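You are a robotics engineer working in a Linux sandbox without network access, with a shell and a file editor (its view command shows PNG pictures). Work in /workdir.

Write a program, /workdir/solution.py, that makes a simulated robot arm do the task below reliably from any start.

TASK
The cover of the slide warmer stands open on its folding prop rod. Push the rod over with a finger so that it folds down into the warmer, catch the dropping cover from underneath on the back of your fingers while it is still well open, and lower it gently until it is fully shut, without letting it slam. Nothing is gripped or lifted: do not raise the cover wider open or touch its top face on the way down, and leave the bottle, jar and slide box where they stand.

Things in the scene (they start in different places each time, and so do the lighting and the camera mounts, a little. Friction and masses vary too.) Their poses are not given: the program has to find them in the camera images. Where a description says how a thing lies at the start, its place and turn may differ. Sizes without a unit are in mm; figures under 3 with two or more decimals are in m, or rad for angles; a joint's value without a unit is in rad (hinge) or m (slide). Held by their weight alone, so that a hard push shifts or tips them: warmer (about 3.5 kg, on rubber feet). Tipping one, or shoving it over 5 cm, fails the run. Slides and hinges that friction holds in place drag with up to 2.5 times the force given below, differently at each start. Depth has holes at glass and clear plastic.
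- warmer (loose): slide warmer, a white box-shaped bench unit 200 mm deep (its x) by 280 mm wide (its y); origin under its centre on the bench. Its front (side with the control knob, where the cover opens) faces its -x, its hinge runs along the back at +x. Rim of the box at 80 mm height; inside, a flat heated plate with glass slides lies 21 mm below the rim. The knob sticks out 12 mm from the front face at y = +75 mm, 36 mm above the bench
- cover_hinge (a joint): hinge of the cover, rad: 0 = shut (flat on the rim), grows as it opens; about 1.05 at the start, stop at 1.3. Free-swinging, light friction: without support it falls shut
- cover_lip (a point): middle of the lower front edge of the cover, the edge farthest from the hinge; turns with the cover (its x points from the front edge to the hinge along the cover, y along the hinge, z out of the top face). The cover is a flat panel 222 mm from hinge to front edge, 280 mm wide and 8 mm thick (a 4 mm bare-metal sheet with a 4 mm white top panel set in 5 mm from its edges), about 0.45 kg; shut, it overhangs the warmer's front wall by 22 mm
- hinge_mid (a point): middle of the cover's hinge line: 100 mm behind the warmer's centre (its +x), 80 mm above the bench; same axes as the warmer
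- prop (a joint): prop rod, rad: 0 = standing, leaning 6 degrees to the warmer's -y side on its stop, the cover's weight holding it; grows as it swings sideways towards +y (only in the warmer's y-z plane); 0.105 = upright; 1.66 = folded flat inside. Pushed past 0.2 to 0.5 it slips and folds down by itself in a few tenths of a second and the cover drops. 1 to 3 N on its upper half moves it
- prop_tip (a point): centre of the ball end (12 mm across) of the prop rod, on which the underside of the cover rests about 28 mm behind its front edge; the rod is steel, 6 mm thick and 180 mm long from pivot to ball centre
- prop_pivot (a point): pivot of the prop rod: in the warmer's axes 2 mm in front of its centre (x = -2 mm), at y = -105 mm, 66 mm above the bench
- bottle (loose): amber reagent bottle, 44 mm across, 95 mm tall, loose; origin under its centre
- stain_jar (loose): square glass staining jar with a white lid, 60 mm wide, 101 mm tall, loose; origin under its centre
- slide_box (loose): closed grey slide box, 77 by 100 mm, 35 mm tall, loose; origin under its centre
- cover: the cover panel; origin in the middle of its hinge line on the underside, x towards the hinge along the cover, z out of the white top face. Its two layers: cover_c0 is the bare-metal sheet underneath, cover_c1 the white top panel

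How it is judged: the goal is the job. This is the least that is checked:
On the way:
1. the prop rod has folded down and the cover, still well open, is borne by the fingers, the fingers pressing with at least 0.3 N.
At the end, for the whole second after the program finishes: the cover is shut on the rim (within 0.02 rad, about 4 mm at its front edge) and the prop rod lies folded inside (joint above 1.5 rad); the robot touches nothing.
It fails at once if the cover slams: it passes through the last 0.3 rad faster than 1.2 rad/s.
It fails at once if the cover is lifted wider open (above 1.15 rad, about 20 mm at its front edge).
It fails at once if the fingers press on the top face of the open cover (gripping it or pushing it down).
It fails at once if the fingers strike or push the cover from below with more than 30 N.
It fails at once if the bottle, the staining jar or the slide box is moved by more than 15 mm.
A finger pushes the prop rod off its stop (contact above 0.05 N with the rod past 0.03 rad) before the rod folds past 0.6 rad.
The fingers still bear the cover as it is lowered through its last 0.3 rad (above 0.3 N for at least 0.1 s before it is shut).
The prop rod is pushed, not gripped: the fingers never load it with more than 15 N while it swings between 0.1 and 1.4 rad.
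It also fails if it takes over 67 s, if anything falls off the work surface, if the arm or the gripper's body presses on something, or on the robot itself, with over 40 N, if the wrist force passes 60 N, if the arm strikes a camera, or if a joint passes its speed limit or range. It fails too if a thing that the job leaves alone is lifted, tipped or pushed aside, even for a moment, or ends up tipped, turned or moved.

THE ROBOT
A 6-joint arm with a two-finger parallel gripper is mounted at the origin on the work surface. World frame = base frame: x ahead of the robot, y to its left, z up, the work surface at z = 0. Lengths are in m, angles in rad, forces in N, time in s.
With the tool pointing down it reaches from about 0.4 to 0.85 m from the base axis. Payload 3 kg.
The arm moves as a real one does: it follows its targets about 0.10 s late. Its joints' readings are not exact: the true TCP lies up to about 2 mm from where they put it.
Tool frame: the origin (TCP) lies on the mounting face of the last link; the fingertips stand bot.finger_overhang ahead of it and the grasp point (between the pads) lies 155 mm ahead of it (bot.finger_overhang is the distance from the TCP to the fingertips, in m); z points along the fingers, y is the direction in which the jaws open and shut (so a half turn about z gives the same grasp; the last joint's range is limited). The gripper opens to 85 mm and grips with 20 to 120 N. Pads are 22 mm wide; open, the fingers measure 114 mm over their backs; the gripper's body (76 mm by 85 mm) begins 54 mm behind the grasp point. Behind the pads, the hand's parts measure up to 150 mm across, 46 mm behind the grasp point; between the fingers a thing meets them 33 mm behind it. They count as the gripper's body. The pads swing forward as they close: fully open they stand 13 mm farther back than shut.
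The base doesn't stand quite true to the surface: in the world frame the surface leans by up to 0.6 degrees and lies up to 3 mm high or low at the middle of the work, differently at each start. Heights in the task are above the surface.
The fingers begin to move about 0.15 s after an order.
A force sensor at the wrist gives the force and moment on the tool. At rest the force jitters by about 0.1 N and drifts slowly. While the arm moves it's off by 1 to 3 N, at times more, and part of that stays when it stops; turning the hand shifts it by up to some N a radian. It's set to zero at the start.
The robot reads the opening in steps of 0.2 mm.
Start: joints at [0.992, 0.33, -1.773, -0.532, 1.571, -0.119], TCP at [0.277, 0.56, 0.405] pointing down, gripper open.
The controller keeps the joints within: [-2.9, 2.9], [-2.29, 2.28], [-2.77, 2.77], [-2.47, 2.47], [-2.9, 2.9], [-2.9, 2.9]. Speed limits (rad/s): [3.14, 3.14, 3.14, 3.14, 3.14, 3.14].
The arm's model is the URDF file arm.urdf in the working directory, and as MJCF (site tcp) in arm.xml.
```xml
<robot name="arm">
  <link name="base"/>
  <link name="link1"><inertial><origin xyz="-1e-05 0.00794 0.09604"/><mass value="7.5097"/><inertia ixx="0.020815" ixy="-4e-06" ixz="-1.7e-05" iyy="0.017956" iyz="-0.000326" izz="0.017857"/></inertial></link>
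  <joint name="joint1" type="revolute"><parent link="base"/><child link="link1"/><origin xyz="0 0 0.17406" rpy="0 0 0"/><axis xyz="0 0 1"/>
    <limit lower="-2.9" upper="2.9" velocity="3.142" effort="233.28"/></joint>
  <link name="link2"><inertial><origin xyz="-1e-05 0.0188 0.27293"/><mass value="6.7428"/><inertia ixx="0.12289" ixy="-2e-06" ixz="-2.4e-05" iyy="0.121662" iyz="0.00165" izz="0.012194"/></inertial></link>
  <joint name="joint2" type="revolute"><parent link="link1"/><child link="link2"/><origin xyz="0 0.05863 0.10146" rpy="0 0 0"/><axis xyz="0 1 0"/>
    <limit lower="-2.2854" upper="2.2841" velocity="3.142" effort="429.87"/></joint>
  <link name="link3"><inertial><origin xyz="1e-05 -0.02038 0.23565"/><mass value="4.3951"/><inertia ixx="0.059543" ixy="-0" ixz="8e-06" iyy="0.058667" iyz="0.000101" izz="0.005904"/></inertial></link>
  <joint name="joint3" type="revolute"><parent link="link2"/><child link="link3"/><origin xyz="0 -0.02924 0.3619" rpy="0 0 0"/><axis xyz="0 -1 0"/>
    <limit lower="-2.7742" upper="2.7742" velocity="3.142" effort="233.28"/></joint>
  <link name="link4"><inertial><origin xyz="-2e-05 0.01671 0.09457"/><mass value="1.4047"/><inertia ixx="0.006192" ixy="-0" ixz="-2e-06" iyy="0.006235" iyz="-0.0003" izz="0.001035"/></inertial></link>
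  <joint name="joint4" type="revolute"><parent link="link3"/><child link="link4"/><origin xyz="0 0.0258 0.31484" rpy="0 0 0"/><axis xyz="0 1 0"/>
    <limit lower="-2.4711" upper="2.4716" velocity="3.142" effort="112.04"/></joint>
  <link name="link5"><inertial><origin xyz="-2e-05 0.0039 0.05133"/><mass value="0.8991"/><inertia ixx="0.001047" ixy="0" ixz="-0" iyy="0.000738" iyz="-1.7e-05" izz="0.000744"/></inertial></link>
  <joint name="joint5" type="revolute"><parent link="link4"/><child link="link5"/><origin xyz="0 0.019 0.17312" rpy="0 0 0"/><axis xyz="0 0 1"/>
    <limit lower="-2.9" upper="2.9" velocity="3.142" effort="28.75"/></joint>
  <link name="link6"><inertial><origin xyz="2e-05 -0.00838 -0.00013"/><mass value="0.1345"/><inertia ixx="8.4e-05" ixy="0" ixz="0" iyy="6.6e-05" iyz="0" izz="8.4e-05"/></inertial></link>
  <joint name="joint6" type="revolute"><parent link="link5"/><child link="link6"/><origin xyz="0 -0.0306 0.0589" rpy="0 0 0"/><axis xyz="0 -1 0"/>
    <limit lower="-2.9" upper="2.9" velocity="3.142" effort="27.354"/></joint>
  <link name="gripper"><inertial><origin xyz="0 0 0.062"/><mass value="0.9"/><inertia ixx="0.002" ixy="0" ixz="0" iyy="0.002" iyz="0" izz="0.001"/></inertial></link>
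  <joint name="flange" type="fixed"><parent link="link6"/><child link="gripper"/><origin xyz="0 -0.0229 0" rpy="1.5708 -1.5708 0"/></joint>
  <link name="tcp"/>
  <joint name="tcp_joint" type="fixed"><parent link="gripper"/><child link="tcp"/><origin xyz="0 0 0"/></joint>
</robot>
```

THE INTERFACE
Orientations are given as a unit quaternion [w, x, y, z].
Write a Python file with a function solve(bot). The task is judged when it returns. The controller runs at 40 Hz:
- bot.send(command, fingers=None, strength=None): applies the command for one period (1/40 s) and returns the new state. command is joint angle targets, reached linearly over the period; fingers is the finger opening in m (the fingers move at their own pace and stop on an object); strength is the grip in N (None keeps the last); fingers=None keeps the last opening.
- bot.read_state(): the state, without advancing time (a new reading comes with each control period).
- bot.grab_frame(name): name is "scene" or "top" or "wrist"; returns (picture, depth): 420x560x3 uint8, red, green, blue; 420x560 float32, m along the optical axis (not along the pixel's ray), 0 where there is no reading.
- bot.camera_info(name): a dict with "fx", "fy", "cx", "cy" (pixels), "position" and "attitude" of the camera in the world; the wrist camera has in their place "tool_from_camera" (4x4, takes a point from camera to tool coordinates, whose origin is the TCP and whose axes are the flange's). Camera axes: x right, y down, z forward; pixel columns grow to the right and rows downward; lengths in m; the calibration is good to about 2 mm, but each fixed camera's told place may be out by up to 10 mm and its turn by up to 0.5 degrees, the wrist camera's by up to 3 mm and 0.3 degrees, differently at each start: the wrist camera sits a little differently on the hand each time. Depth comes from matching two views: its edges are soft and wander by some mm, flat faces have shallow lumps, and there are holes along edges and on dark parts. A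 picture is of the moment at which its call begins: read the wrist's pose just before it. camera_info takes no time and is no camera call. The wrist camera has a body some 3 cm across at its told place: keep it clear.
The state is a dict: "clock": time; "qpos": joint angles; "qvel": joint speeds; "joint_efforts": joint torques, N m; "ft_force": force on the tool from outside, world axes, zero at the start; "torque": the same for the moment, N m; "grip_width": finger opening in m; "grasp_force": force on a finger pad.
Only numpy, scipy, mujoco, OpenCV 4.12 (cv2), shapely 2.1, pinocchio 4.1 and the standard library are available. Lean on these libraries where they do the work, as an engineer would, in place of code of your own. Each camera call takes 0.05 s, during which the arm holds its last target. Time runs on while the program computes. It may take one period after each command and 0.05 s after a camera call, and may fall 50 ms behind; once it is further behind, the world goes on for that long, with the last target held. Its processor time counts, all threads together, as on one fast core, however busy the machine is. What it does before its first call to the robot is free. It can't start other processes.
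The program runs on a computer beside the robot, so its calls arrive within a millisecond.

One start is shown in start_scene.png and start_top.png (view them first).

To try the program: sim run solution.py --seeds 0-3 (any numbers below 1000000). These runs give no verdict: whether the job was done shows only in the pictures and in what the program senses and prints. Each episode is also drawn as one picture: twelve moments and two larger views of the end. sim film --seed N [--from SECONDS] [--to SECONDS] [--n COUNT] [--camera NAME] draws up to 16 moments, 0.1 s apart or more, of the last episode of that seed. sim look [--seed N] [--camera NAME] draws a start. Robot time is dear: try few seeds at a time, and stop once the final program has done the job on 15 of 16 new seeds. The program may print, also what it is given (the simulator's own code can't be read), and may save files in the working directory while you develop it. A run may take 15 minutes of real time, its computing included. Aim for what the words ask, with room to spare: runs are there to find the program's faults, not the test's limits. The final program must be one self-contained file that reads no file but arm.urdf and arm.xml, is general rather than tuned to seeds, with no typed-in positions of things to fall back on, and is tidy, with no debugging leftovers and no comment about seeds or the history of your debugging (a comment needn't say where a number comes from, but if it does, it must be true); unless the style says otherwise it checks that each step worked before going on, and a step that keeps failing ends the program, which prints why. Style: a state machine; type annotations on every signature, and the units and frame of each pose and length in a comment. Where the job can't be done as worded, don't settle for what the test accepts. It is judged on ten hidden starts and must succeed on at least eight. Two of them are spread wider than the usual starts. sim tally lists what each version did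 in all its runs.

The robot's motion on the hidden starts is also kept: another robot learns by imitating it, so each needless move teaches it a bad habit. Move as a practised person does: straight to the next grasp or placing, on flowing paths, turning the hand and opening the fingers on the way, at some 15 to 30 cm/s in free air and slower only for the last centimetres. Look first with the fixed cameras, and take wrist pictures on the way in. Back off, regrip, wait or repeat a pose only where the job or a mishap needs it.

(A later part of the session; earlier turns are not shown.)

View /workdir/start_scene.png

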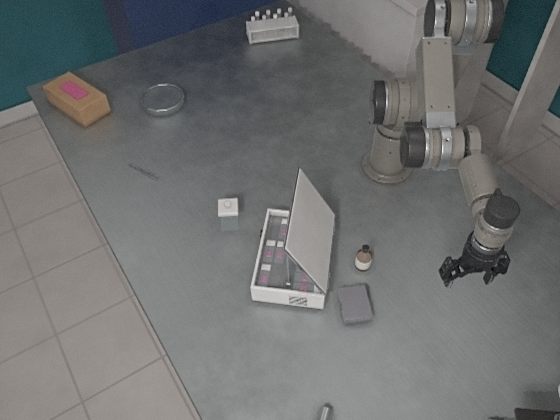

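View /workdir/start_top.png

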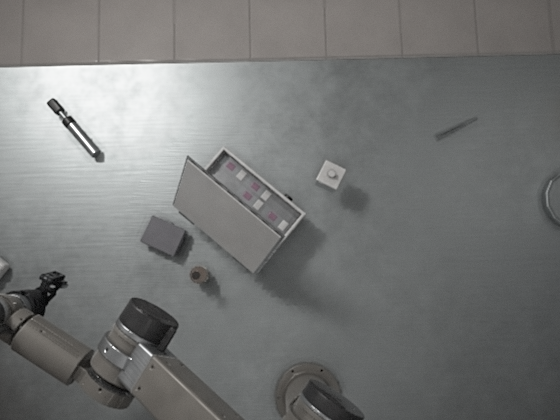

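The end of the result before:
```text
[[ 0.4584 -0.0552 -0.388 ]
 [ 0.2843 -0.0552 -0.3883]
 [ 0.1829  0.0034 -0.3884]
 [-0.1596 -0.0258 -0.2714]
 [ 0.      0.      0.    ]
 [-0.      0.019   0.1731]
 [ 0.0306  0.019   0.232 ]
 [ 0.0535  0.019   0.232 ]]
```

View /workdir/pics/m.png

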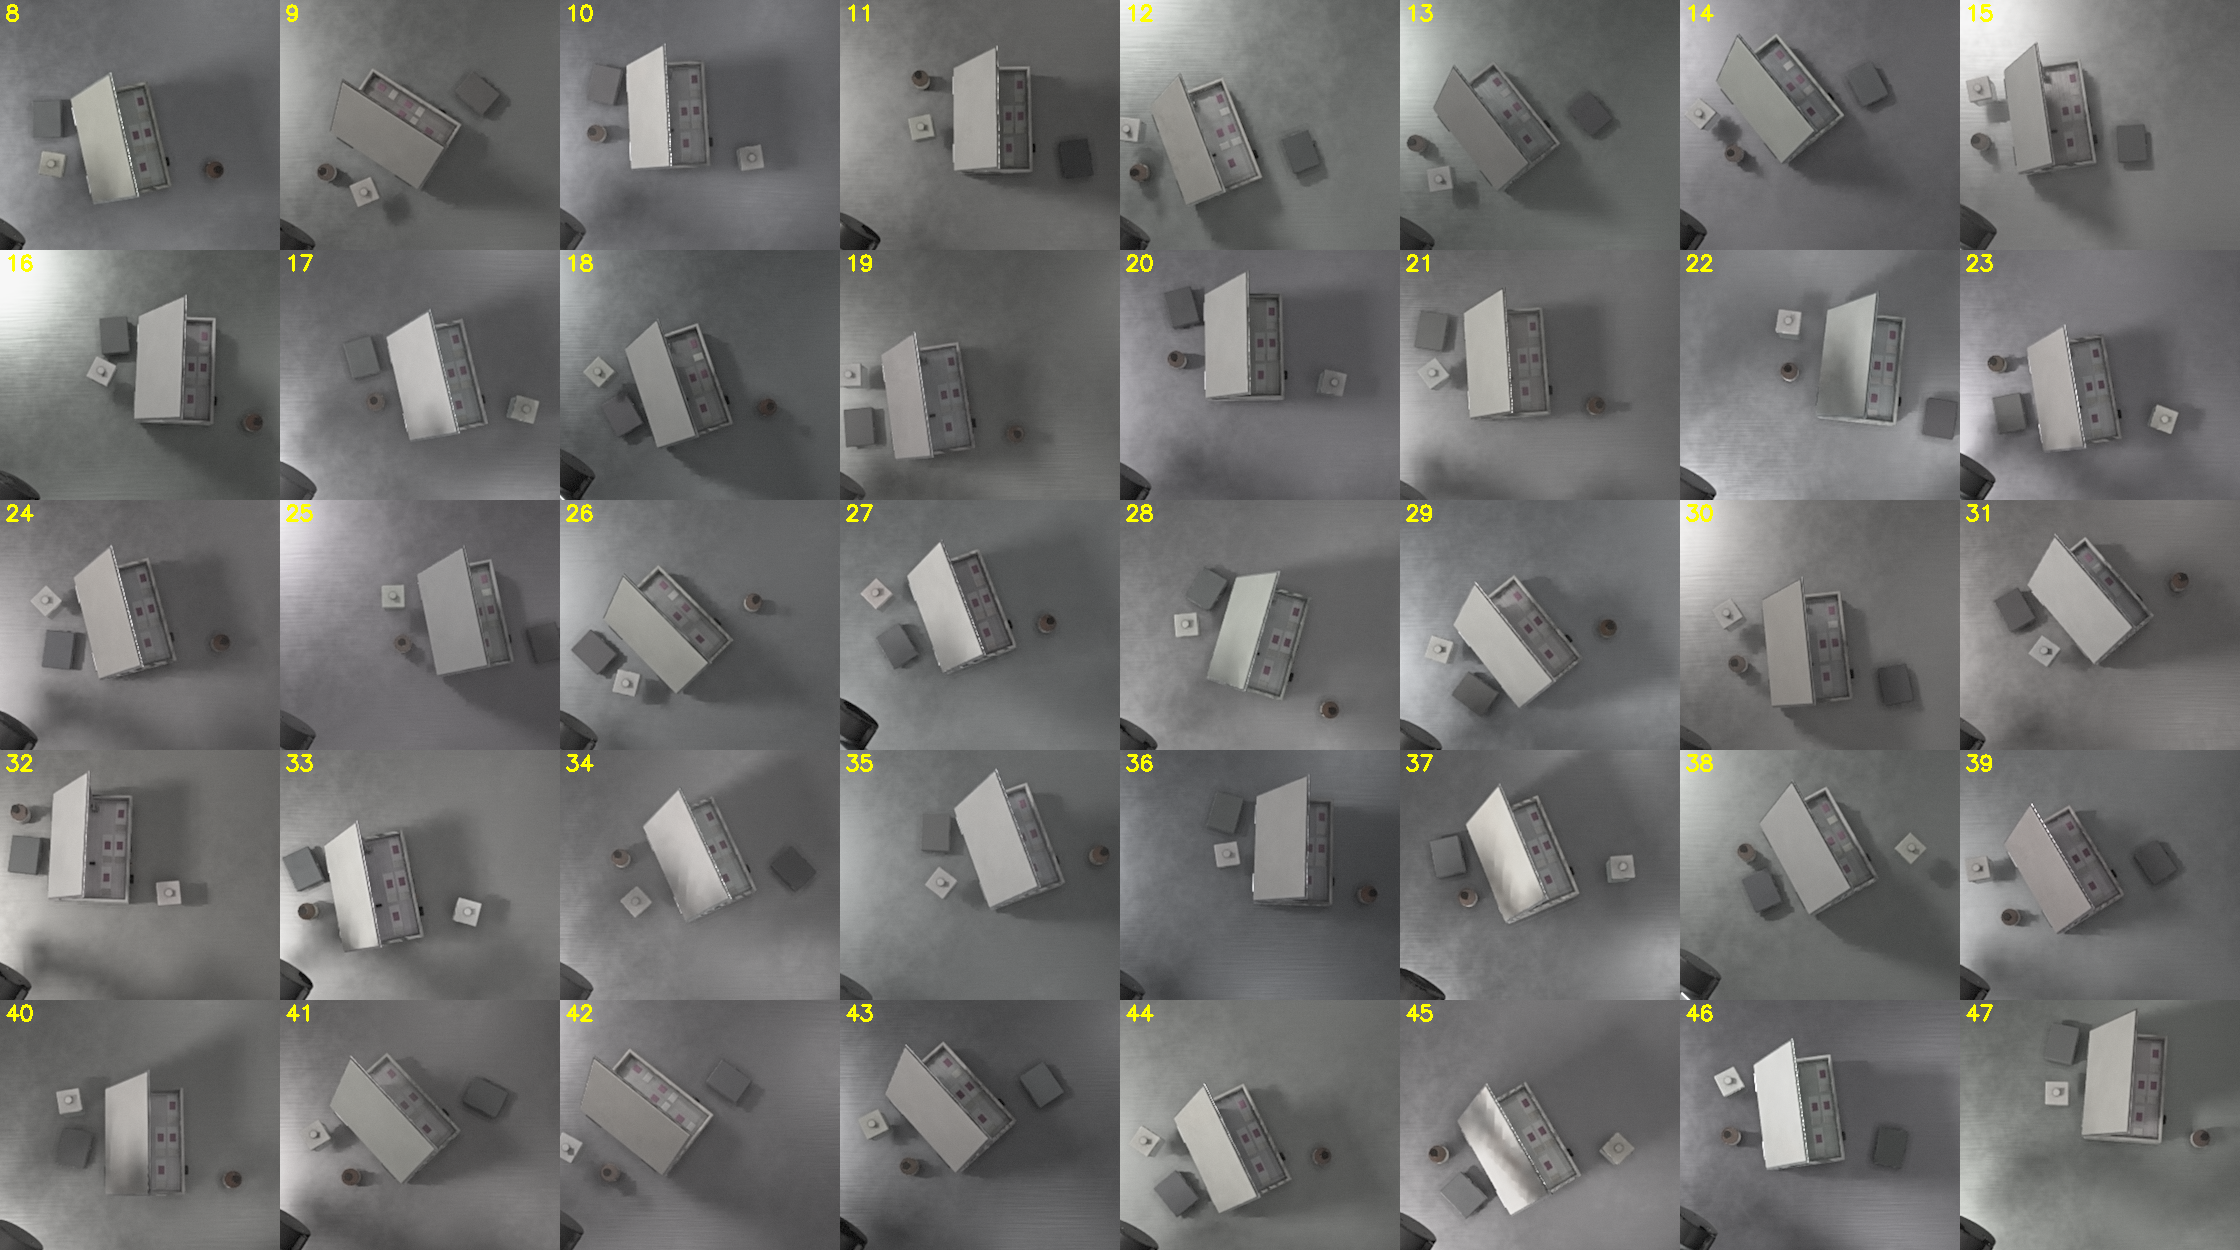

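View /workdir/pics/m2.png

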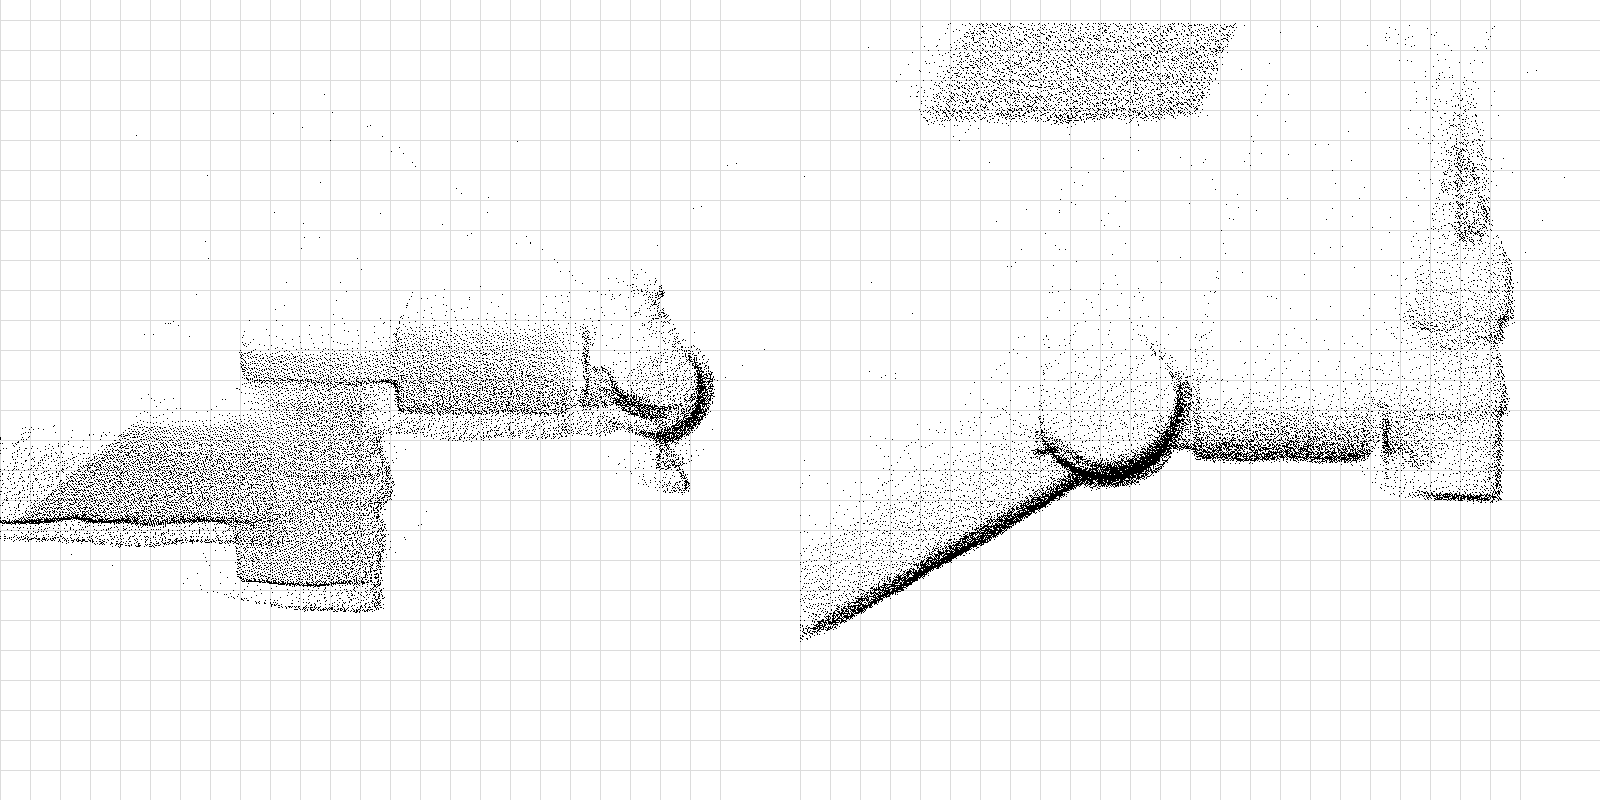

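```bash
cd /workdir; cat > solution.py <<'E'
"""Fold the slide warmer's prop rod, catch the cover on the back of the fingers and lower it shut.

The shut fingers reach in from the front with the jaw axis upright, so that a finger's back faces
the cover. They sweep the rod over just beneath the cover, take the cover as it drops, and follow
its arc down until it sits on the rim and they are free below its overhang.

Units: m, rad, s, N. A pose is a 4x4 matrix that takes points from the named frame to the world.
Frames: world = robot base; tool = TCP, z along the fingers, y along the jaws' travel;
warmer = on the bench under its centre, x towards the hinge, y along the hinge, z up.
"""
from __future__ import annotations

from dataclasses import dataclass
from enum import Enum, auto
from typing import Any, Callable

import cv2
import numpy as np
import pinocchio as pin
from scipy.spatial.transform import Rotation, Slerp

Array = np.ndarray

# The warmer (m and rad, warmer frame).
HALF_DEPTH, HALF_WIDTH, RIM_Z = 0.100, 0.140, 0.080
HINGE = np.array([HALF_DEPTH, 0.0, RIM_Z])
COVER_LENGTH, COVER_THICKNESS = 0.222, 0.008
PROPPED_ANGLE = 1.048                       # cover resting on the standing rod
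ROD_PIVOT = np.array([-0.002, -0.105, 0.066])
ROD_LEAN = 0.105                            # standing rod, from upright towards -y

# The hand (m, tool frame). The "nail" is the middle of the front edge of the upper finger's
# back; the paths below are the nail's.
NAIL_SETBACK, NAIL_HEIGHT, NAIL_HALF_WIDTH = 0.006, 0.014, 0.007
GRIP_STRENGTH = 25.0                        # N, keeps the fingers together

# The paths (m, warmer frame) and the hand's downward pitch on them (rad).
LOOK_POINT = np.array([-0.095, -0.160, 0.300])
PUSH_X, PUSH_Z = 0.007, 0.228               # just past the rod's plane, 7 mm under the cover
ENTRY_Y, PUSHED_Y = -0.150, -0.045          # beside the standing rod; past its slipping point
EXTRA_PUSH = 0.020                          # further sweep if the rod has not fallen
LIP_HOLD = 0.012                            # how far the nail reaches under the cover's front edge
RELEASE_DROP = 0.020                        # nail below the rim when the fingers are free
LOOK_PITCH, PUSH_PITCH, SEAT_PITCH = 0.55, 0.44, 0.70
PUSH_TURNS = np.radians([0, -10, 10, -20, 20, -30, -40, -50])       # rad, best first
SEAT_TURNS = np.radians([0, -10, 10, -20, 20, -30, 30, -40, 40])
SEAT_LANES = (PUSHED_Y, -0.085, -0.115)     # y at which the cover may be set down

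# Motion and checks.
PERIOD = 0.025                              # s
TRAVEL_SPEED, NEAR_SPEED, PUSH_SPEED = 0.27, 0.17, 0.08             # m/s
LOWER_SPEED, CLOSING_SPEED, SEAT_SPEED = 0.15, 0.08, 0.03           # m/s
ACCELERATION = 0.6                          # m/s^2
BUMP_FORCE = 10.0                           # N of change at the wrist that counts as a collision
GOOD_CLEARANCE, LEAST_CLEARANCE = 0.030, 0.005                      # m
MAX_TRIES = 3

# Balls that enclose the arm: (joint number, centre in that joint's frame in m, radius in m).
ARM_BALLS = (
    [(3, (0.0, -0.025, z), 0.055) for z in (0.10, 0.17, 0.24)]
    + [(4, (0.0, y, 0.0), 0.055) for y in (-0.10, -0.06, -0.02, 0.02)]
    + [(4, (0.0, 0.019, z), 0.042) for z in (0.07, 0.11, 0.15, 0.19)]
    + [(6, (0.0, y, 0.0), 0.042) for y in (0.07, 0.03, -0.01)]
)
# Balls that enclose the gripper's body and the camera: (centre in m, tool frame, radius in m).
HAND_BALLS = (
    ((0.0, 0.0, 0.025), 0.045), ((0.0, 0.0, 0.065), 0.048), ((0.0, 0.045, 0.090), 0.025),
    ((0.0, 0.0, 0.120), 0.033), ((0.085, 0.016, 0.030), 0.025),
)


class StepFailed(Exception):
    """A step cannot be done; the message says why."""


# ---------------------------------------------------------------- geometry

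def make_pose(rotation: Array, position: Array) -> Array:
    """Pose from a 3x3 rotation and a position (m)."""
    pose = np.eye(4)
    pose[:3, :3], pose[:3, 3] = rotation, position
    return pose


def to_local(pose: Array, points: Array) -> Array:
    """World points (m) in the frame of the pose."""
    return (points - pose[:3, 3]) @ pose[:3, :3]


def ease(u: Array) -> Array:
    """Smooth step from 0 at u <= 0 to 1 at u >= 1."""
    u = np.clip(u, 0.0, 1.0)
    return u * u * (3.0 - 2.0 * u)


def bezier(controls: list[Array], count: int) -> Array:
    """Points (m, in the frame of the control points) along a Bezier curve."""
    u = np.linspace(0.0, 1.0, count)[:, None]
    while len(controls) > 1:
        controls = [(1.0 - u) * a + u * b for a, b in zip(controls, controls[1:])]
    return controls[0]


def cover_axes(angle: float) -> Array:
    """Axes of the cover at an opening angle (rad), as columns in the warmer frame."""
    return pin.rpy.rpyToMatrix(0.0, angle, 0.0)


def hinge_angle(points: Array) -> Array:
    """Angle (rad) about the hinge, above the rim, of points (m, warmer frame)."""
    return np.arctan2(points[..., 2] - HINGE[2], HINGE[0] - points[..., 0])


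def inside(points: Array, low: tuple[float, ...], high: tuple[float, ...]) -> Array:
    """Mask of the points within a box (m, all in one frame)."""
    return np.all((points > low) & (points < high), axis=-1)


def box_distance(points: Array, low: tuple[float, ...], high: tuple[float, ...]) -> Array:
    """Distance (m) from points to a box (m, all in one frame)."""
    return np.linalg.norm(points - np.clip(points, low, high), axis=-1)


# ---------------------------------------------------------------- perception

@dataclass
class View:
    """One depth picture as a grid; NaN where there is no reading."""
    points: Array       # m, world frame
    normals: Array      # unit vectors facing the camera, world frame


def make_view(depth: Array, info: dict[str, Any], camera: Array) -> View:
    """Half-resolution view from a depth picture (m) and the camera's pose."""
    z = depth[::2, ::2].astype(float)
    z[z <= 0.0] = np.nan
    v, u = np.mgrid[:depth.shape[0]:2, :depth.shape[1]:2]
    rays = np.dstack([(u - info["cx"]) / info["fx"] * z, (v - info["cy"]) / info["fy"] * z, z])
    grid = rays @ camera[:3, :3].T + camera[:3, 3]
    normals = np.cross(grid[4:, 2:-2] - grid[:-4, 2:-2], grid[2:-2, 4:] - grid[2:-2, :-4])
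    normals /= np.linalg.norm(normals, axis=2, keepdims=True) + 1e-12
    return View(grid[2:-2, 2:-2], normals)


def find_warmer(view: View) -> Array | None:
    """Rough pose of the warmer from the sloping top face of its cover in a fixed view."""
    height = view.points[..., 2]
    sloping = ((np.abs(view.normals[..., 2] - np.cos(PROPPED_ANGLE)) < 0.2)
               & (height > RIM_Z + 0.01) & (height < RIM_Z + COVER_LENGTH))
    joined = cv2.morphologyEx(sloping.astype(np.uint8), cv2.MORPH_CLOSE, np.ones((3, 3), np.uint8))
    _, labels, stats, _ = cv2.connectedComponentsWithStats(joined)
    raised = view.points[height > RIM_Z + 0.035]
    for label in 1 + np.argsort(-stats[1:, cv2.CC_STAT_AREA])[:4]:
        patch = view.points[(labels == label) & sloping]
        if len(patch) < 250:
            continue
        centre = patch.mean(axis=0)
        normal = np.linalg.svd(patch - centre, full_matrices=False)[2][2]
        normal *= np.sign(normal[2])
        axes = pin.rpy.rpyToMatrix(0.0, 0.0, np.arctan2(normal[1], normal[0]))
        offsets = raised - centre
        on_face = (np.abs(offsets @ normal) < 0.006) & (np.linalg.norm(offsets, axis=1) < 0.22)
        if on_face.sum() < 250 or abs(np.arccos(normal[2]) - PROPPED_ANGLE) > 0.12:
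            continue
        left, right = np.percentile(raised[on_face] @ axes[:, 1], [1, 99])
        if abs(right - left - 2.0 * HALF_WIDTH) > 0.04:
            continue
        to_hinge = ((centre[2] - RIM_Z) * np.cos(PROPPED_ANGLE) - COVER_THICKNESS) / np.sin(PROPPED_ANGLE)
        origin = [centre @ axes[:, 0] + to_hinge - HALF_DEPTH, (left + right) / 2.0, 0.0]
        return make_pose(axes, axes @ origin)
    return None


def find_bystanders(view: View, warmer: Array) -> Array:
    """Top points (m, warmer frame) of the things that stand before and beside the warmer."""
    local = to_local(warmer, view.points)
    mask = (inside(local, (-0.50, -0.40, 0.02), (HALF_DEPTH, 0.35, 0.13))
            & ~inside(local, (-HALF_DEPTH - 0.03, -HALF_WIDTH - 0.03, 0.0), (1.0, HALF_WIDTH + 0.03, 1.0)))
    solid = cv2.morphologyEx(mask.astype(np.uint8), cv2.MORPH_OPEN, np.ones((2, 2), np.uint8))
    return local[mask & (solid > 0)]


def refine_warmer(view: View, warmer: Array) -> Array | None:
    """Pose of the propped warmer, fitted point-to-plane to a wrist view from a rough pose."""
    near = inside(to_local(warmer, view.points), (-0.25, -0.28, -0.03), (0.13, 0.16, 0.30))
    points, normals = view.points[near], view.normals[near]
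    ex, ey, ez = np.eye(3)
    rod_side = np.array([0.0, np.cos(ROD_LEAN), np.sin(ROD_LEAN)])
    # Per face, warmer frame: outward normal, a point on it, the box in which it is sought (m).
    faces = {
        "bench": (ez, 0.0 * ez, (-0.25, -0.28, -1.0), (0.10, 0.05, 1.0)),
        "front": (-ex, -HALF_DEPTH * ex, (-1.0, -0.130, 0.02), (1.0, -0.010, 0.072)),
        "side": (-ey, -HALF_WIDTH * ey, (-0.09, -1.0, 0.02), (0.09, 1.0, 0.072)),
        "cover": (-cover_axes(PROPPED_ANGLE)[:, 2], HINGE, (-1.0, -0.130, 0.10), (1.0, 0.130, 0.26)),
        "rod": (rod_side, ROD_PIVOT, (-0.025, -1.0, 0.10), (0.015, 1.0, 0.185)),
    }
    seen: set[str] = set()
    for gate in (0.030, 0.015, 0.008, 0.005):       # m
        local, facing = to_local(warmer, points), normals @ warmer[:3, :3]
        hessian, gradient, seen = 1e-7 * np.eye(6), np.zeros(6), set()
        for name, (normal, anchor, low, high) in faces.items():
            error = (local - anchor) @ normal
            index = np.flatnonzero((np.abs(error) < gate) & ((name == "rod") | (facing @ normal > 0.8)))
            index = index[inside(local[index], low, high)]
            if len(index) < 20:
                continue
            seen.add(name)
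            rows = np.hstack([np.tile(normal, (len(index), 1)), np.cross(local[index], normal)])
            weight = (0.3 if name == "rod" else 1.0) / max(len(index), 200)
            hessian += weight * rows.T @ rows
            gradient += weight * rows.T @ error[index]
        step = np.linalg.solve(hessian, gradient)
        warmer = warmer @ make_pose(pin.exp3(step[3:]), step[:3])
    return warmer if {"bench", "front", "cover"} <= seen and seen & {"side", "rod"} else None


def measure_open_cover(local: Array) -> float:
    """Opening (rad) of a well open cover from points (m, warmer frame); NaN if it is not seen."""
    points = local[inside(local, (-0.10, -0.13, RIM_Z + 0.02), (0.08, 0.13, 0.20))]
    return float(np.median(hinge_angle(points))) if len(points) > 100 else np.nan


def measure_shut_cover(local: Array) -> float:
    """Opening (rad) of the cover from points on its top (m, warmer frame); NaN if it is not seen."""
    points = local[inside(local, (-0.11, -0.12, 0.04), (0.0, 0.12, 0.30))]
    points = points - (0.0, 0.0, COVER_THICKNESS)
    return float(np.median(hinge_angle(points))) if len(points) > 100 else np.nan


def rod_is_up(local: Array) -> bool:
    """Whether points (m, warmer frame) show the rod sticking out above the rim."""
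    in_plane = inside(local, (ROD_PIVOT[0] - 0.008, -0.13, RIM_Z + 0.005), (ROD_PIVOT[0] + 0.006, 0.08, 0.17))
    return bool(in_plane.sum() > 25)


# ---------------------------------------------------------------- paths

@dataclass
class Path:
    """A densely sampled path of the hand."""
    points: Array       # nail, m, warmer frame
    axes: Rotation      # tool axes, warmer frame
    speeds: Array       # speed limit of the nail, m/s


def hand_axes(pitch: Array | float, turn: Array | float) -> Rotation:
    """Tool axes (warmer frame) pointing at the front, pitched down and turned sideways (rad).

    The turn is about the normal of the finger's back, which thus stays parallel to the hinge.
    The camera is on the warmer's -y side.
    """
    level = Rotation.from_matrix([[0.0, 0.0, 1.0], [-1.0, 0.0, 0.0], [0.0, -1.0, 0.0]])
    pitch, turn = np.broadcast_arrays(pitch, turn)
    return Rotation.from_euler("YZ", np.stack([pitch, turn], axis=-1)) * level


def corner_lead(turn: float) -> float:
    """How far (m) a corner of the finger's back leads the nail when the hand is turned (rad)."""
    return NAIL_HALF_WIDTH * abs(np.sin(turn))


def push_point(y: float, turn: float) -> Array:
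    """Nail (m, warmer frame) at a place y (m) along the sweep, for a turn (rad) of the hand."""
    backwards = np.array([-np.cos(PUSH_PITCH), 0.0, np.sin(PUSH_PITCH)])
    return np.array([PUSH_X, y, PUSH_Z]) + corner_lead(turn) * backwards


def approach_path(start: Array, start_axes: Rotation, turn: float) -> Path:
    """From the start (m, warmer frame) in one arch over the cover to the look point."""
    first = start + 0.3 * (LOOK_POINT - start)
    first[2] = max(start[2], LOOK_POINT[2] + 0.06)
    points = bezier([start, first, LOOK_POINT + (-0.02, 0.0, 0.14), LOOK_POINT], 120)
    swing = Slerp([0.0, 1.0], Rotation.concatenate([start_axes, hand_axes(LOOK_PITCH, turn)]))
    return Path(points, swing(ease(np.linspace(0.1, 1.0, 120)) * ease(np.linspace(0.0, 8.0, 120))),
                np.full(120, TRAVEL_SPEED))


def push_path(start: Array, start_axes: Rotation, turn: float) -> Path:
    """From the look point (m, warmer frame) in under the cover beside the rod, then across it."""
    entry = push_point(ENTRY_Y + 0.02 * min(np.tan(turn), 0.0), turn)
    bend = entry - (0.0, 0.016, 0.0)
    reach = bezier([start, bend + (-0.06, 0.0, 0.02), bend, bend, entry], 60)
    sweep = np.linspace(entry, push_point(PUSHED_Y, turn), 40)[1:]
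    points = np.vstack([reach, sweep])
    swing = Slerp([0.0, 1.0], Rotation.concatenate([start_axes, hand_axes(PUSH_PITCH, turn)]))
    speeds = np.where(points[:, 0] < entry[0] - 0.02, NEAR_SPEED, PUSH_SPEED)
    return Path(points, swing(ease(np.arange(len(points)) / 35.0)), speeds)


def lower_path(start: Array, start_turn: float, turn: float, lane: float, hold: float) -> Path:
    """From under the cover (m, warmer frame) along its arc until it is shut and the fingers free.

    The nail slides out to `hold` (m) behind the front edge and to y = `lane` (m), while the hand's
    turn goes from `start_turn` to `turn` (rad).
    """
    radius = COVER_LENGTH - hold + corner_lead(turn) * np.cos(SEAT_PITCH)
    angles = np.linspace(hinge_angle(start), -RELEASE_DROP / radius, 120)
    progress = np.linspace(0.0, 1.0, 120)
    start_radius = np.hypot(start[0] - HINGE[0], start[2] - HINGE[2])
    radii = start_radius + (radius - start_radius) * ease(progress / 0.35)
    settled = ease(progress / 0.8)
    points = np.column_stack([HINGE[0] - radii * np.cos(angles), start[1] + (lane - start[1]) * settled,
                              HINGE[2] + radii * np.sin(angles)])
    pitches = np.interp(angles, [0.1, 1.0], [SEAT_PITCH, PUSH_PITCH])
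    speeds = np.interp(angles, [0.0, 0.1, 0.3, 0.5], [SEAT_SPEED, CLOSING_SPEED, CLOSING_SPEED, LOWER_SPEED])
    return Path(points, hand_axes(pitches, start_turn + (turn - start_turn) * settled), speeds)


def withdraw_path(start: Array, turn: float) -> Path:
    """From below the shut cover's edge (m, warmer frame) out to the front and a little up."""
    points = bezier([start, start + (-0.040, 0.0, 0.010), start + (-0.055, 0.0, 0.055)], 30)
    return Path(points, hand_axes(np.full(30, SEAT_PITCH), turn), np.full(30, NEAR_SPEED))


def straight_path(start: Array, end: Array, axes: Rotation, speed: float) -> Path:
    """Line between two points (m, warmer frame) at a speed (m/s), without turning the hand."""
    return Path(np.linspace(start, end, 20), Rotation.concatenate([axes] * 20), np.full(20, speed))


def schedule(path: Path) -> tuple[Array, Rotation]:
    """Nail points (m) and tool axes, warmer frame, for each control period, from rest to rest."""
    steps = np.maximum(np.linalg.norm(np.diff(path.points, axis=0), axis=1), 1e-7)
    distance = np.concatenate([[0.0], np.cumsum(steps)])
    limits = np.concatenate([[0.0], path.speeds[1:-1], [0.0]])
    gaps = np.abs(distance[:, None] - distance)
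    speeds = np.sqrt(np.min(limits ** 2 + 2.0 * ACCELERATION * gaps, axis=1))
    times = np.concatenate([[0.0], np.cumsum(2.0 * steps / (speeds[1:] + speeds[:-1]))])
    travelled = np.interp(np.arange(0.0, times[-1] + PERIOD, PERIOD), times, distance)
    travelled = np.convolve(np.pad(travelled, 3, mode="edge"), np.full(4, 0.25), mode="valid")[1:]
    travelled = np.minimum(travelled, distance[-1])
    points = np.column_stack([np.interp(travelled, distance, column) for column in path.points.T])
    return points, Slerp(distance, path.axes)(travelled)


# ---------------------------------------------------------------- the arm

class Arm:
    """Kinematics, and the robot's commands and cameras."""

    def __init__(self, bot: Any) -> None:
        self.bot = bot
        self.model = pin.buildModelFromUrdf("arm.urdf")
        self.data = self.model.createData()
        self.tcp = self.model.getFrameId("tcp")
        self.nail = np.array([0.0, -NAIL_HEIGHT, bot.finger_overhang - NAIL_SETBACK])   # m, tool frame
        self.target = np.array(bot.read_state()["qpos"])                                # rad

    def tool_pose(self, joints: Array) -> Array:
        """Pose of the tool at joint angles (rad)."""
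        pin.framesForwardKinematics(self.model, self.data, joints)
        return self.data.oMf[self.tcp].homogeneous

    def hand_in(self, frame: Array) -> tuple[Array, Rotation]:
        """Commanded nail point (m) and tool axes in the frame of a pose."""
        tool = np.linalg.inv(frame) @ self.tool_pose(self.target)
        return tool[:3, 3] + tool[:3, :3] @ self.nail, Rotation.from_matrix(tool[:3, :3])

    def joints_for(self, frame: Array, point: Array, axes: Array, guess: Array) -> Array | None:
        """Joint angles (rad) for a nail point (m) and 3x3 tool axes in the frame of a pose."""
        goal = pin.SE3(frame @ make_pose(axes, point - axes @ self.nail))
        joints = guess.copy()
        for _ in range(30):
            pin.framesForwardKinematics(self.model, self.data, joints)
            error = pin.log6(self.data.oMf[self.tcp].actInv(goal)).vector
            if np.abs(error).max() < 2e-5:
                within = (joints > self.model.lowerPositionLimit + 0.05) & (joints < self.model.upperPositionLimit - 0.05)
                return joints if within.all() else None
            jacobian = pin.computeFrameJacobian(self.model, self.data, joints, self.tcp)
            step = jacobian.T @ np.linalg.solve(jacobian @ jacobian.T + 1e-5 * np.eye(6), error)
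            joints += step * min(1.0, 0.3 / np.abs(step).max())
        return None

    def balls(self, joints: Array) -> tuple[Array, Array]:
        """Centres (m, world frame) and radii (m) of the arm's balls, then the hand's."""
        tool = pin.SE3(self.tool_pose(joints))
        centres = [self.data.oMi[joint].act(np.array(centre)) for joint, centre, _ in ARM_BALLS]
        centres += [tool.act(np.array(centre)) for centre, _ in HAND_BALLS]
        return np.array(centres), np.array([ball[-1] for ball in (*ARM_BALLS, *HAND_BALLS)])

    def follow(self, frame: Array, path: Path) -> bool:
        """Drive along a path in the frame of a pose; on a collision stop short and return False."""
        points, axes = schedule(path)
        rest_force = self.bot.read_state()["ft_force"]
        sent = [self.target]
        bumps = 0
        for point, matrix in zip(points, axes.as_matrix()):
            joints = self.joints_for(frame, point, matrix, self.target)
            if joints is None or np.abs(joints - self.target).max() > 2.5 * PERIOD:
                raise StepFailed("the path leaves the arm's reach")
            state = self.send(joints)
            sent.append(joints)
            bumps = bumps + 1 if np.linalg.norm(state["ft_force"] - rest_force) > BUMP_FORCE else 0
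            if bumps >= 2:
                for earlier in sent[-3:-12:-2]:     # the arm lags, so undo the last targets
                    self.send(earlier)
                self.hold(0.2)
                return False
        return True

    def send(self, joints: Array) -> dict[str, Any]:
        """Command joint angles (rad) for one period, with the fingers shut."""
        self.target = joints
        return self.bot.send(joints, fingers=0.0, strength=GRIP_STRENGTH)

    def hold(self, seconds: float) -> None:
        """Stay at the last target."""
        for _ in range(round(seconds / PERIOD)):
            self.send(self.target)

    def fixed_view(self, name: str) -> View:
        """View from the fixed camera of that name."""
        info = self.bot.camera_info(name)
        axes = Rotation.from_quat(np.roll(info["attitude"], -1)).as_matrix()
        return make_view(self.bot.grab_frame(name)[1], info, make_pose(axes, info["position"]))

    def wrist_view(self) -> View:
        """View from the wrist camera, without the hand's own parts."""
        info = self.bot.camera_info("wrist")
        tool = self.tool_pose(np.array(self.bot.read_state()["qpos"]))
        view = make_view(self.bot.grab_frame("wrist")[1], info, tool @ info["tool_from_camera"])
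        own = inside(to_local(tool, view.points), (-0.03, -0.08, 0.0), (0.04, 0.08, self.nail[2] + 0.015))
        view.points[own] = np.nan
        return view


# ---------------------------------------------------------------- the task

class State(Enum):
    LOCATE = auto()
    PLAN = auto()
    APPROACH = auto()
    SIGHT = auto()
    PUSH = auto()
    CHECK_CATCH = auto()
    PUSH_ON = auto()
    LOWER = auto()
    WITHDRAW = auto()
    CHECK_SHUT = auto()
    DONE = auto()


class CloseCover:
    """The state machine: each step checks its own outcome and returns the next state."""

    def __init__(self, bot: Any) -> None:
        self.arm = Arm(bot)
        self.warmer = np.eye(4)                 # pose of the warmer, set by LOCATE and SIGHT
        self.bystanders = np.empty((0, 3))      # m, warmer frame
        self.push_turn = self.seat_turn = 0.0   # rad, the hand's turn at the rod and at the rim
        self.lane = PUSHED_Y                    # m, warmer y at which the cover is set down
        self.lip_hold = LIP_HOLD                # m
        self.state = State.LOCATE
        self.setbacks = dict.fromkeys(State, 0)

    def run(self) -> None:
        """Step through the states until the job is done or a step has failed for good."""
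        steps: dict[State, Callable[[], State]] = {
            State.LOCATE: self.locate, State.PLAN: self.plan, State.APPROACH: self.approach,
            State.SIGHT: self.sight, State.PUSH: self.push, State.CHECK_CATCH: self.check_catch,
            State.PUSH_ON: self.push_on, State.LOWER: self.lower, State.WITHDRAW: self.withdraw,
            State.CHECK_SHUT: self.check_shut,
        }
        try:
            while self.state is not State.DONE:
                self.state = steps[self.state]()
        except StepFailed as failure:
            print(f"Stopped in {self.state.name}: {failure}")

    def retry(self, reason: str, state: State) -> State:
        """Count a setback of the current step and go on with `state`, unless it keeps failing."""
        self.setbacks[self.state] += 1
        if self.setbacks[self.state] >= MAX_TRIES:
            raise StepFailed(reason)
        print(f"{self.state.name}: {reason}; trying again")
        return state

    def wrist_points(self) -> Array:
        """What the wrist camera sees now (m, warmer frame)."""
        return to_local(self.warmer, self.arm.wrist_view().points).reshape(-1, 3)

    def clearance(self, path: Path, guess: Array, carrying: bool) -> float:
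        """Least gap (m) to the surroundings along a path; -inf if the arm cannot follow it at ease.

        `guess` (rad) is near the joints at its start; `carrying` says the cover moves with the nail.
        """
        least, joints = np.inf, guess
        arm_only = slice(len(ARM_BALLS))
        for index in np.linspace(0, len(path.points) - 1, 6).astype(int):
            joints = self.arm.joints_for(self.warmer, path.points[index], path.axes[index].as_matrix(), joints)
            if joints is None or joints[2] > -0.55:     # out of reach, or the elbow nearly straight
                return -np.inf
            centres, radii = self.arm.balls(joints)
            local = to_local(self.warmer, centres)
            gaps = local[:, 2].copy()
            if len(self.bystanders):
                offsets = local[:, None] - self.bystanders
                offsets[..., 2] = np.maximum(offsets[..., 2], 0.0)
                gaps = np.minimum(gaps, np.linalg.norm(offsets, axis=2).min(axis=1))
            opening = max(float(hinge_angle(path.points[index])), 0.0) if carrying else PROPPED_ANGLE
            to_box = box_distance(local, (-HALF_DEPTH, -HALF_WIDTH, 0.0), (HALF_DEPTH, HALF_WIDTH, RIM_Z))
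            to_cover = box_distance((local - HINGE) @ cover_axes(opening), (-COVER_LENGTH, -HALF_WIDTH, 0.0),
                                    (0.0, HALF_WIDTH, COVER_THICKNESS))
            gaps[arm_only] = np.minimum(gaps, np.minimum(to_box, to_cover))[arm_only]
            least = min(least, float((gaps - radii).min()))
        return least

    def choose(self, paths: list[Callable[[], Path]], guess: Array, carrying: bool) -> int:
        """Index of the first path with room to spare, or else of the roomiest."""
        gaps = []
        for make_path in paths:
            gaps.append(self.clearance(make_path(), guess, carrying))
            if gaps[-1] >= GOOD_CLEARANCE:
                break
        if max(gaps) < LEAST_CLEARANCE:
            raise StepFailed("no way to the cover is within reach and clear of the other things")
        return int(np.argmax(gaps))

    def locate(self) -> State:
        """Find the warmer and the things around it with the fixed cameras."""
        top = self.arm.fixed_view("top")
        warmer = find_warmer(top)
        if warmer is None:
            warmer = find_warmer(self.arm.fixed_view("scene"))
        if warmer is None:
            return self.retry("no propped cover in the fixed cameras' pictures", State.LOCATE)
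        self.warmer, self.bystanders = warmer, find_bystanders(top, warmer)
        return State.PLAN

    def plan(self) -> State:
        """Choose the hand's turns and the lane that keep the arm within reach and clear."""
        guess = self.arm.target.copy()
        guess[0] = np.arctan2(self.warmer[1, 3], self.warmer[0, 3]) - 0.3
        pushes = [partial(push_path, LOOK_POINT, hand_axes(LOOK_PITCH, turn), turn) for turn in PUSH_TURNS]
        self.push_turn = PUSH_TURNS[self.choose(pushes, guess, carrying=False)]
        caught = push_point(PUSHED_Y, self.push_turn)
        seats = [(turn, lane) for turn in SEAT_TURNS for lane in SEAT_LANES]
        lowerings = [partial(lower_path, caught, self.push_turn, turn, lane, LIP_HOLD) for turn, lane in seats]
        self.seat_turn, self.lane = seats[self.choose(lowerings, guess, carrying=True)]
        return State.APPROACH

    def approach(self) -> State:
        """Swing over the cover to its front, shutting the fingers on the way."""
        if not self.arm.follow(self.warmer, approach_path(*self.arm.hand_in(self.warmer), self.push_turn)):
            raise StepFailed("the hand met something on the way to the warmer")
        if self.arm.bot.read_state()["grip_width"] > 0.005:
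            raise StepFailed("the fingers did not shut")
        return State.SIGHT

    def sight(self) -> State:
        """Fix the warmer's pose with the wrist camera where the hand turns in towards the rod."""
        warmer = refine_warmer(self.arm.wrist_view(), self.warmer)
        if warmer is None:
            self.arm.hold(0.15)
            return self.retry("the wrist picture does not match the warmer", State.SIGHT)
        self.warmer = warmer
        return State.PUSH

    def push(self) -> State:
        """Reach in beside the rod and sweep it over, just beneath the cover."""
        if not self.arm.follow(self.warmer, push_path(*self.arm.hand_in(self.warmer), self.push_turn)):
            raise StepFailed("the fingers met something stiffer than the rod")
        return State.CHECK_CATCH

    def check_catch(self) -> State:
        """See that the rod has folded and the cover lies on the fingers."""
        for _ in range(5):
            local = self.wrist_points()
            if not rod_is_up(local):
                break
            self.arm.hold(0.1)
        else:
            return self.retry("the rod has not folded", State.PUSH_ON)
        opening = measure_open_cover(local)
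        if not abs(opening - hinge_angle(self.arm.hand_in(self.warmer)[0])) < 0.08:
            return self.retry("the cover is not seen on the fingers", State.CHECK_CATCH)
        print(f"Rod folded; cover caught at {opening:.2f} rad")
        return State.LOWER

    def push_on(self) -> State:
        """Sweep a little further after a rod that has not fallen."""
        nail, axes = self.arm.hand_in(self.warmer)
        if not self.arm.follow(self.warmer, straight_path(nail, nail + (0.0, EXTRA_PUSH, 0.0), axes, PUSH_SPEED)):
            raise StepFailed("the rod is jammed")
        return State.CHECK_CATCH

    def lower(self) -> State:
        """Let the cover down on to the rim; if the fingertips meet the rim, hold it further out."""
        nail, _ = self.arm.hand_in(self.warmer)
        turn = self.seat_turn if self.setbacks[State.LOWER] else self.push_turn
        if self.arm.follow(self.warmer, lower_path(nail, turn, self.seat_turn, self.lane, self.lip_hold)):
            return State.WITHDRAW
        if hinge_angle(self.arm.hand_in(self.warmer)[0]) > 0.15:
            raise StepFailed("the hand met something while lowering the cover")
        self.lip_hold -= 0.004
        return self.retry("the fingertips met the rim", State.LOWER)

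    def withdraw(self) -> State:
        """Draw the fingers out from under the overhang."""
        if not self.arm.follow(self.warmer, withdraw_path(self.arm.hand_in(self.warmer)[0], self.seat_turn)):
            raise StepFailed("the hand met something while drawing back")
        return State.CHECK_SHUT

    def check_shut(self) -> State:
        """See that the cover lies flat on the rim."""
        opening = measure_shut_cover(self.wrist_points())
        if not abs(opening) < 0.02:
            self.arm.hold(0.2)
            return self.retry(f"the cover is not seen shut ({opening:.3f} rad)", State.CHECK_SHUT)
        print(f"Cover shut ({opening:.3f} rad)")
        return State.DONE


def solve(bot: Any) -> None:
    """Close the slide warmer's cover."""
    CloseCover(bot).run()
E
sed -i 's/^from typing import Any, Callable/from functools import partial\nfrom typing import Any, Callable/' solution.py
cat > off.py <<'E'
import solution as S, numpy as np, pickle, glob, time, pinocchio as pin
from lib0 import camT
np.set_printoptions(precision=4,suppress=True,linewidth=160)
q0=np.array([0.992, 0.33, -1.773, -0.532, 1.571, -0.119])
class B:
    finger_overhang=.1734
    def __init__(s): s.log=[q0]
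    def read_state(s): return dict(qpos=s.log[-1],ft_force=np.zeros(3),grip_width=0)
    def send(s,q,**k): s.log.append(q); return s.read_state()
if __name__=='__main__':
  for f in sorted(glob.glob('data/c*.pk')):
    d=pickle.load(open(f,'rb'))
    for n in ['top','scene']:
        t=time.time();v=S.make_view(d[n][1],d[n+'_i'],camT(d[n+'_i']));W=S.find_warmer(v);b=S.find_bystanders(v,W);print(n,W[:2,3],np.degrees(np.arctan2(W[1,0],W[0,0])).round(1),len(b),b.min(0) if len(b) else 0,b.max(0) if len(b) else 0,round(time.time()-t,3))
  A=S.Arm(B());rng=np.random.default_rng(0)
  for f in sorted(glob.glob('data/e*.pk')):
    d=pickle.load(open(f,'rb'))
    for s,(c,z) in d['shots']:
        t=time.time();v=S.make_view(z,d['wi'],A.tool_pose(s['qpos'])@d['wi']['tool_from_camera']);W=S.refine_warmer(v,d['W']);t=time.time()-t
        E=np.linalg.inv(d['W'])@W;L=S.to_local(W,v.points).reshape(-1,3)
        e=[]
        for k in range(20):
            W2=S.refine_warmer(v,W@S.make_pose(pin.exp3(rng.uniform(-1,1,3)*[.01,.01,.06]),rng.uniform(-1,1,3)*[.022,.022,.006])); e.append(np.linalg.norm(W2[:3,3]-W[:3,3]) if W2 is not None else 9)
        print(E[:3,3],pin.log3(E[:3,:3]),round(t,3),max(e),S.rod_is_up(L),S.measure_open_cover(L))
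E
OMP_NUM_THREADS=1 python3 off.py
cat > off2.py <<'E'
from off import *
import itertools
g=np.mgrid[-.04:.041:.01,-.04:.041:.01].reshape(2,-1).T
for yaw,(x,y) in itertools.product([45,65,90,120,150,165],[(.38,-.08),(.38,.22),(.5,.07),(.6,-.05),(.6,.2),(.65,.07)]):
    b=B();c=S.CloseCover(b);c.warmer=S.make_pose(pin.rpy.rpyToMatrix(0,0,np.radians(yaw)),[x,y,0]);c.bystanders=np.c_[g+[-.21,.09],np.full(len(g),.105)]
    try:
        t=time.time();c.plan();t=time.time()-t
        n=[];
        for f in (c.approach,c.push,c.lower,c.withdraw): f();n.append(len(b.log))
        Q=np.array(b.log);m=9;ma=9;sp=[]
        for q in Q[:n[0]]:
            ce,r=c.arm.balls(q);T=c.arm.tool_pose(q);ce=np.vstack([ce,T[:3,3]+T[:3,2]*.16]);r=np.r_[r,.018];sp.append(T[:3,3])
            m=min(m,(S.box_distance((S.to_local(c.warmer,ce)-S.HINGE)@S.cover_axes(1.048),(-.222,-.14,0),(0,.14,.008))-r).min())
        print(yaw,x,y,'turn',round(np.degrees(c.push_turn)),round(np.degrees(c.seat_turn)),c.lane,'t',round(t,2),np.array(n)/40,'clr',round(m,3),'qd',np.abs(np.diff(Q,axis=0)).max().round(4)*40,'tcpv',(np.linalg.norm(np.diff(sp,axis=0),axis=1).max()*40).round(2),'q3',Q[:,2].max().round(2),'q5',Q[:,4].max().round(2))
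    except S.StepFailed as e: print(yaw,x,y,'FAIL',e,len(b.log),np.degrees([c.push_turn,c.seat_turn]))
E
OMP_NUM_THREADS=1 python3 off2.py
```

```text
top [ 0.4455 -0.0419] 85.3 271 [-0.2799  0.0727  0.0208] [-0.1844  0.1799  0.0463] 0.247
scene [ 0.4318 -0.0356] 85.4 10 [-0.2636  0.1079  0.0373] [-0.2392  0.1642  0.0536] 0.138
top [0.4952 0.0566] 110.5 227 [-0.2656  0.0618  0.0213] [-0.1652  0.1671  0.0443] 0.016
scene [0.4917 0.0592] 111.6 0 0 0 0.014
top [0.4006 0.1499] 116.6 113 [-0.2487  0.1014  0.0207] [-0.1828  0.1613  0.1023] 0.031
scene [0.414  0.1574] 116.3 60 [-0.2314  0.094   0.0412] [-0.1786  0.1874  0.0933] 0.051
top [0.4715 0.0675] 91.4 7 [-0.2127  0.1246  0.0818] [-0.2012  0.1348  0.0918] 0.015
scene [0.4781 0.0743] 93.2 1 [-0.1993  0.1304  0.0941] [-0.1993  0.1304  0.0941] 0.015
top [0.5546 0.0684] 99.4 121 [-0.2436  0.0793  0.0205] [-0.1747  0.1402  0.0964] 0.015
scene [0.5735 0.0601] 100.3 57 [-0.2252  0.0822  0.0204] [-0.1648  0.1589  0.0882] 0.013
top [0.5027 0.1886] 88.9 9 [-0.2074  0.1193  0.0868] [-0.197   0.1343  0.097 ] 0.014
scene [0.514  0.1907] 89.8 12 [-0.2515  0.1118  0.0219] [-0.1794  0.1771  0.0981] 0.015
top [ 0.5741 -0.0384] 77.7 9 [-0.2134  0.115   0.0961] [-0.1989  0.1273  0.102 ] 0.019
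scene [ 0.5949 -0.0354] 78.3 2 [-0.2102  0.1303  0.0743] [-0.2015  0.1391  0.0945] 0.014
top [ 0.5851 -0.0067] 65.0 249 [-0.265   0.0613  0.0203] [-0.1672  0.1726  0.039 ] 0.014
scene [0.5788 0.0006] 63.4 4 [-0.2274  0.1278  0.0222] [-0.1986  0.1643  0.0638] 0.016
[-0.0055  0.0061  0.0033] [-0.0027 -0.0104  0.0156] 0.186 3.234937555059177e-05 True 1.0483541661875044
[-0.0058  0.0062  0.0032] [-0.0023 -0.0113  0.0156] 0.071 1.829494427937468e-05 True 1.0489590913127795
[-0.0058  0.006   0.0026] [-0.0033 -0.011   0.015 ] 0.072 1.6722651803256442e-05 True 1.0468645451976502
[-0.006   0.0076  0.0035] [-0.0028 -0.0102  0.018 ] 0.047 5.626595592922179e-06 True 1.048379101297058
[ 0.0012 -0.004   0.0022] [-0.0042 -0.0073 -0.001 ] 0.035 1.7912965397796495e-05 True 1.050807915718609
[ 0.0013 -0.0037  0.0022] [-0.0044 -0.0088  0.0012] 0.027 7.056844933904253e-06 True 1.0498972006085032
[ 0.0014 -0.0041  0.0019] [-0.0051 -0.008  -0.0011] 0.03 2.0038723535773514e-05 True 1.049048376902244
[ 0.0025 -0.0021  0.0023] [-0.0041 -0.0077  0.0012] 0.047 1.611891562471321e-05 True 1.0498138329069315
45 0.38 -0.08 turn 0 0 -0.045 t 0.01 [ 3.875  6.525  9.5   10.35 ] clr 0.075 qd 1.3719999999999999 tcpv 0.35 q3 -1.77 q5 2.68
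45 0.38 0.22 FAIL no way to the cover is within reach and clear of the other things 1 [0. 0.]
45 0.5 0.07 turn 10 10 -0.045 t 0.03 [3.475 6.1   9.1   9.95 ] clr 0.068 qd 1.512 tcpv 0.35 q3 -1.77 q5 2.71
45 0.6 -0.05 turn 0 0 -0.045 t 0.01 [ 4.025  6.675  9.65  10.5  ] clr 0.072 qd 0.968 tcpv 0.34 q3 -1.77 q5 2.67
45 0.6 0.2 turn 20 10 -0.045 t 0.04 [3.25  5.875 8.85  9.7  ] clr 0.073 qd 1.064 tcpv 0.36 q3 -1.77 q5 2.72
45 0.65 0.07 turn 10 0 -0.045 t 0.02 [ 3.725  6.35   9.325 10.175] clr 0.076 qd 0.912 tcpv 0.35 q3 -1.64 q5 2.68
65 0.38 -0.08 turn 0 0 -0.045 t 0.01 [ 3.825  6.475  9.45  10.3  ] clr 0.072 qd 0.872 tcpv 0.35 q3 -1.55 q5 2.59
65 0.38 0.22 turn 20 10 -0.085 t 0.03 [2.85  5.475 8.5   9.35 ] clr 0.074 qd 1.6800000000000002 tcpv 0.36 q3 -1.77 q5 2.71
65 0.5 0.07 turn 0 0 -0.045 t 0.01 [3.5   6.15  9.125 9.975] clr 0.075 qd 1.1440000000000001 tcpv 0.35 q3 -1.77 q5 2.7
65 0.6 -0.05 turn 0 0 -0.045 t 0.01 [ 4.025  6.675  9.65  10.5  ] clr 0.075 qd 0.684 tcpv 0.34 q3 -1.23 q5 2.69
65 0.6 0.2 turn 10 0 -0.045 t 0.01 [3.3   5.925 8.9   9.75 ] clr 0.068 qd 0.8640000000000001 tcpv 0.35 q3 -1.57 q5 2.71
65 0.65 0.07 turn 0 0 -0.045 t 0.01 [ 3.775  6.425  9.4   10.25 ] clr 0.075 qd 0.804 tcpv 0.34 q3 -1.43 q5 2.7
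90 0.38 -0.08 turn 0 0 -0.045 t 0.01 [ 3.7    6.35   9.325 10.175] clr 0.07 qd 0.828 tcpv 0.34 q3 -1.06 q5 2.41
90 0.38 0.22 turn 0 0 -0.045 t 0.01 [2.75  5.4   8.375 9.225] clr 0.076 qd 1.152 tcpv 0.35 q3 -1.77 q5 2.69
90 0.5 0.07 turn 0 0 -0.045 t 0.01 [3.425 6.075 9.05  9.9  ] clr 0.073 qd 0.712 tcpv 0.35 q3 -1.13 q5 2.61
90 0.6 -0.05 turn -10 0 -0.045 t 0.01 [ 3.975  6.65   9.625 10.475] clr 0.071 qd 1.02 tcpv 0.34 q3 -0.66 q5 2.65
90 0.6 0.2 turn 0 0 -0.045 t 0.01 [3.3   5.95  8.925 9.775] clr 0.076 qd 0.636 tcpv 0.34 q3 -1.04 q5 2.69
90 0.65 0.07 turn -10 0 -0.045 t 0.01 [ 3.75   6.425  9.4   10.25 ] clr 0.073 qd 0.7879999999999999 tcpv 0.34 q3 -0.9 q5 2.7
120 0.38 -0.08 turn 0 0 -0.045 t 0.01 [3.425 6.075 9.05  9.9  ] clr 0.076 qd 1.504 tcpv 0.34 q3 -0.45 q5 2.16
120 0.38 0.22 turn 0 0 -0.045 t 0.01 [2.55  5.2   8.175 9.025] clr 0.076 qd 0.996 tcpv 0.36 q3 -1.12 q5 2.53
120 0.5 0.07 turn -10 0 -0.045 t 0.01 [3.2   5.875 8.85  9.7  ] clr 0.072 qd 1.452 tcpv 0.35 q3 -0.5 q5 2.5
120 0.6 -0.05 turn -40 -20 -0.085 t 0.05 [ 3.75   6.575  9.6   10.45 ] clr 0.068 qd 1.012 tcpv 0.34 q3 -0.46 q5 2.79
120 0.6 0.2 turn -20 0 -0.045 t 0.01 [3.15  5.875 8.85  9.7  ] clr 0.074 qd 0.9279999999999999 tcpv 0.34 q3 -0.7 q5 2.71
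120 0.65 0.07 turn -30 -20 -0.085 t 0.04 [ 3.575  6.35   9.375 10.225] clr 0.07 qd 1.084 tcpv 0.34 q3 -0.58 q5 2.75
150 0.38 -0.08 turn -10 0 -0.045 t 0.01 [3.1   5.775 8.75  9.6  ] clr 0.083 qd 1.572 tcpv 0.34 q3 -0.42 q5 2.01
150 0.38 0.22 turn -10 0 -0.045 t 0.01 [2.275 4.95  7.925 8.775] clr 0.083 qd 1.5359999999999998 tcpv 0.39 q3 -0.69 q5 2.41
150 0.5 0.07 FAIL the path leaves the arm's reach 376 [-40.   0.]
150 0.6 -0.05 FAIL no way to the cover is within reach and clear of the other things 1 [0. 0.]
150 0.6 0.2 FAIL no way to the cover is within reach and clear of the other things 1 [0. 0.]
150 0.65 0.07 FAIL no way to the cover is within reach and clear of the other things 1 [0. 0.]
165 0.38 -0.08 turn -10 0 -0.045 t 0.01 [2.925 5.6   8.575 9.425] clr 0.083 qd 1.492 tcpv 0.33 q3 -0.43 q5 1.93
165 0.38 0.22 turn -20 0 -0.045 t 0.01 [2.125 4.85  7.825 8.675] clr 0.083 qd 1.832 tcpv 0.41 q3 -0.69 q5 2.41
165 0.5 0.07 FAIL the path leaves the arm's reach 363 [-50. -10.]
165 0.6 -0.05 FAIL no way to the cover is within reach and clear of the other things 1 [0. 0.]
165 0.6 0.2 FAIL no way to the cover is within reach and clear of the other things 1 [0. 0.]
165 0.65 0.07 FAIL no way to the cover is within reach and clear of the other things 1 [0. 0.]
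```

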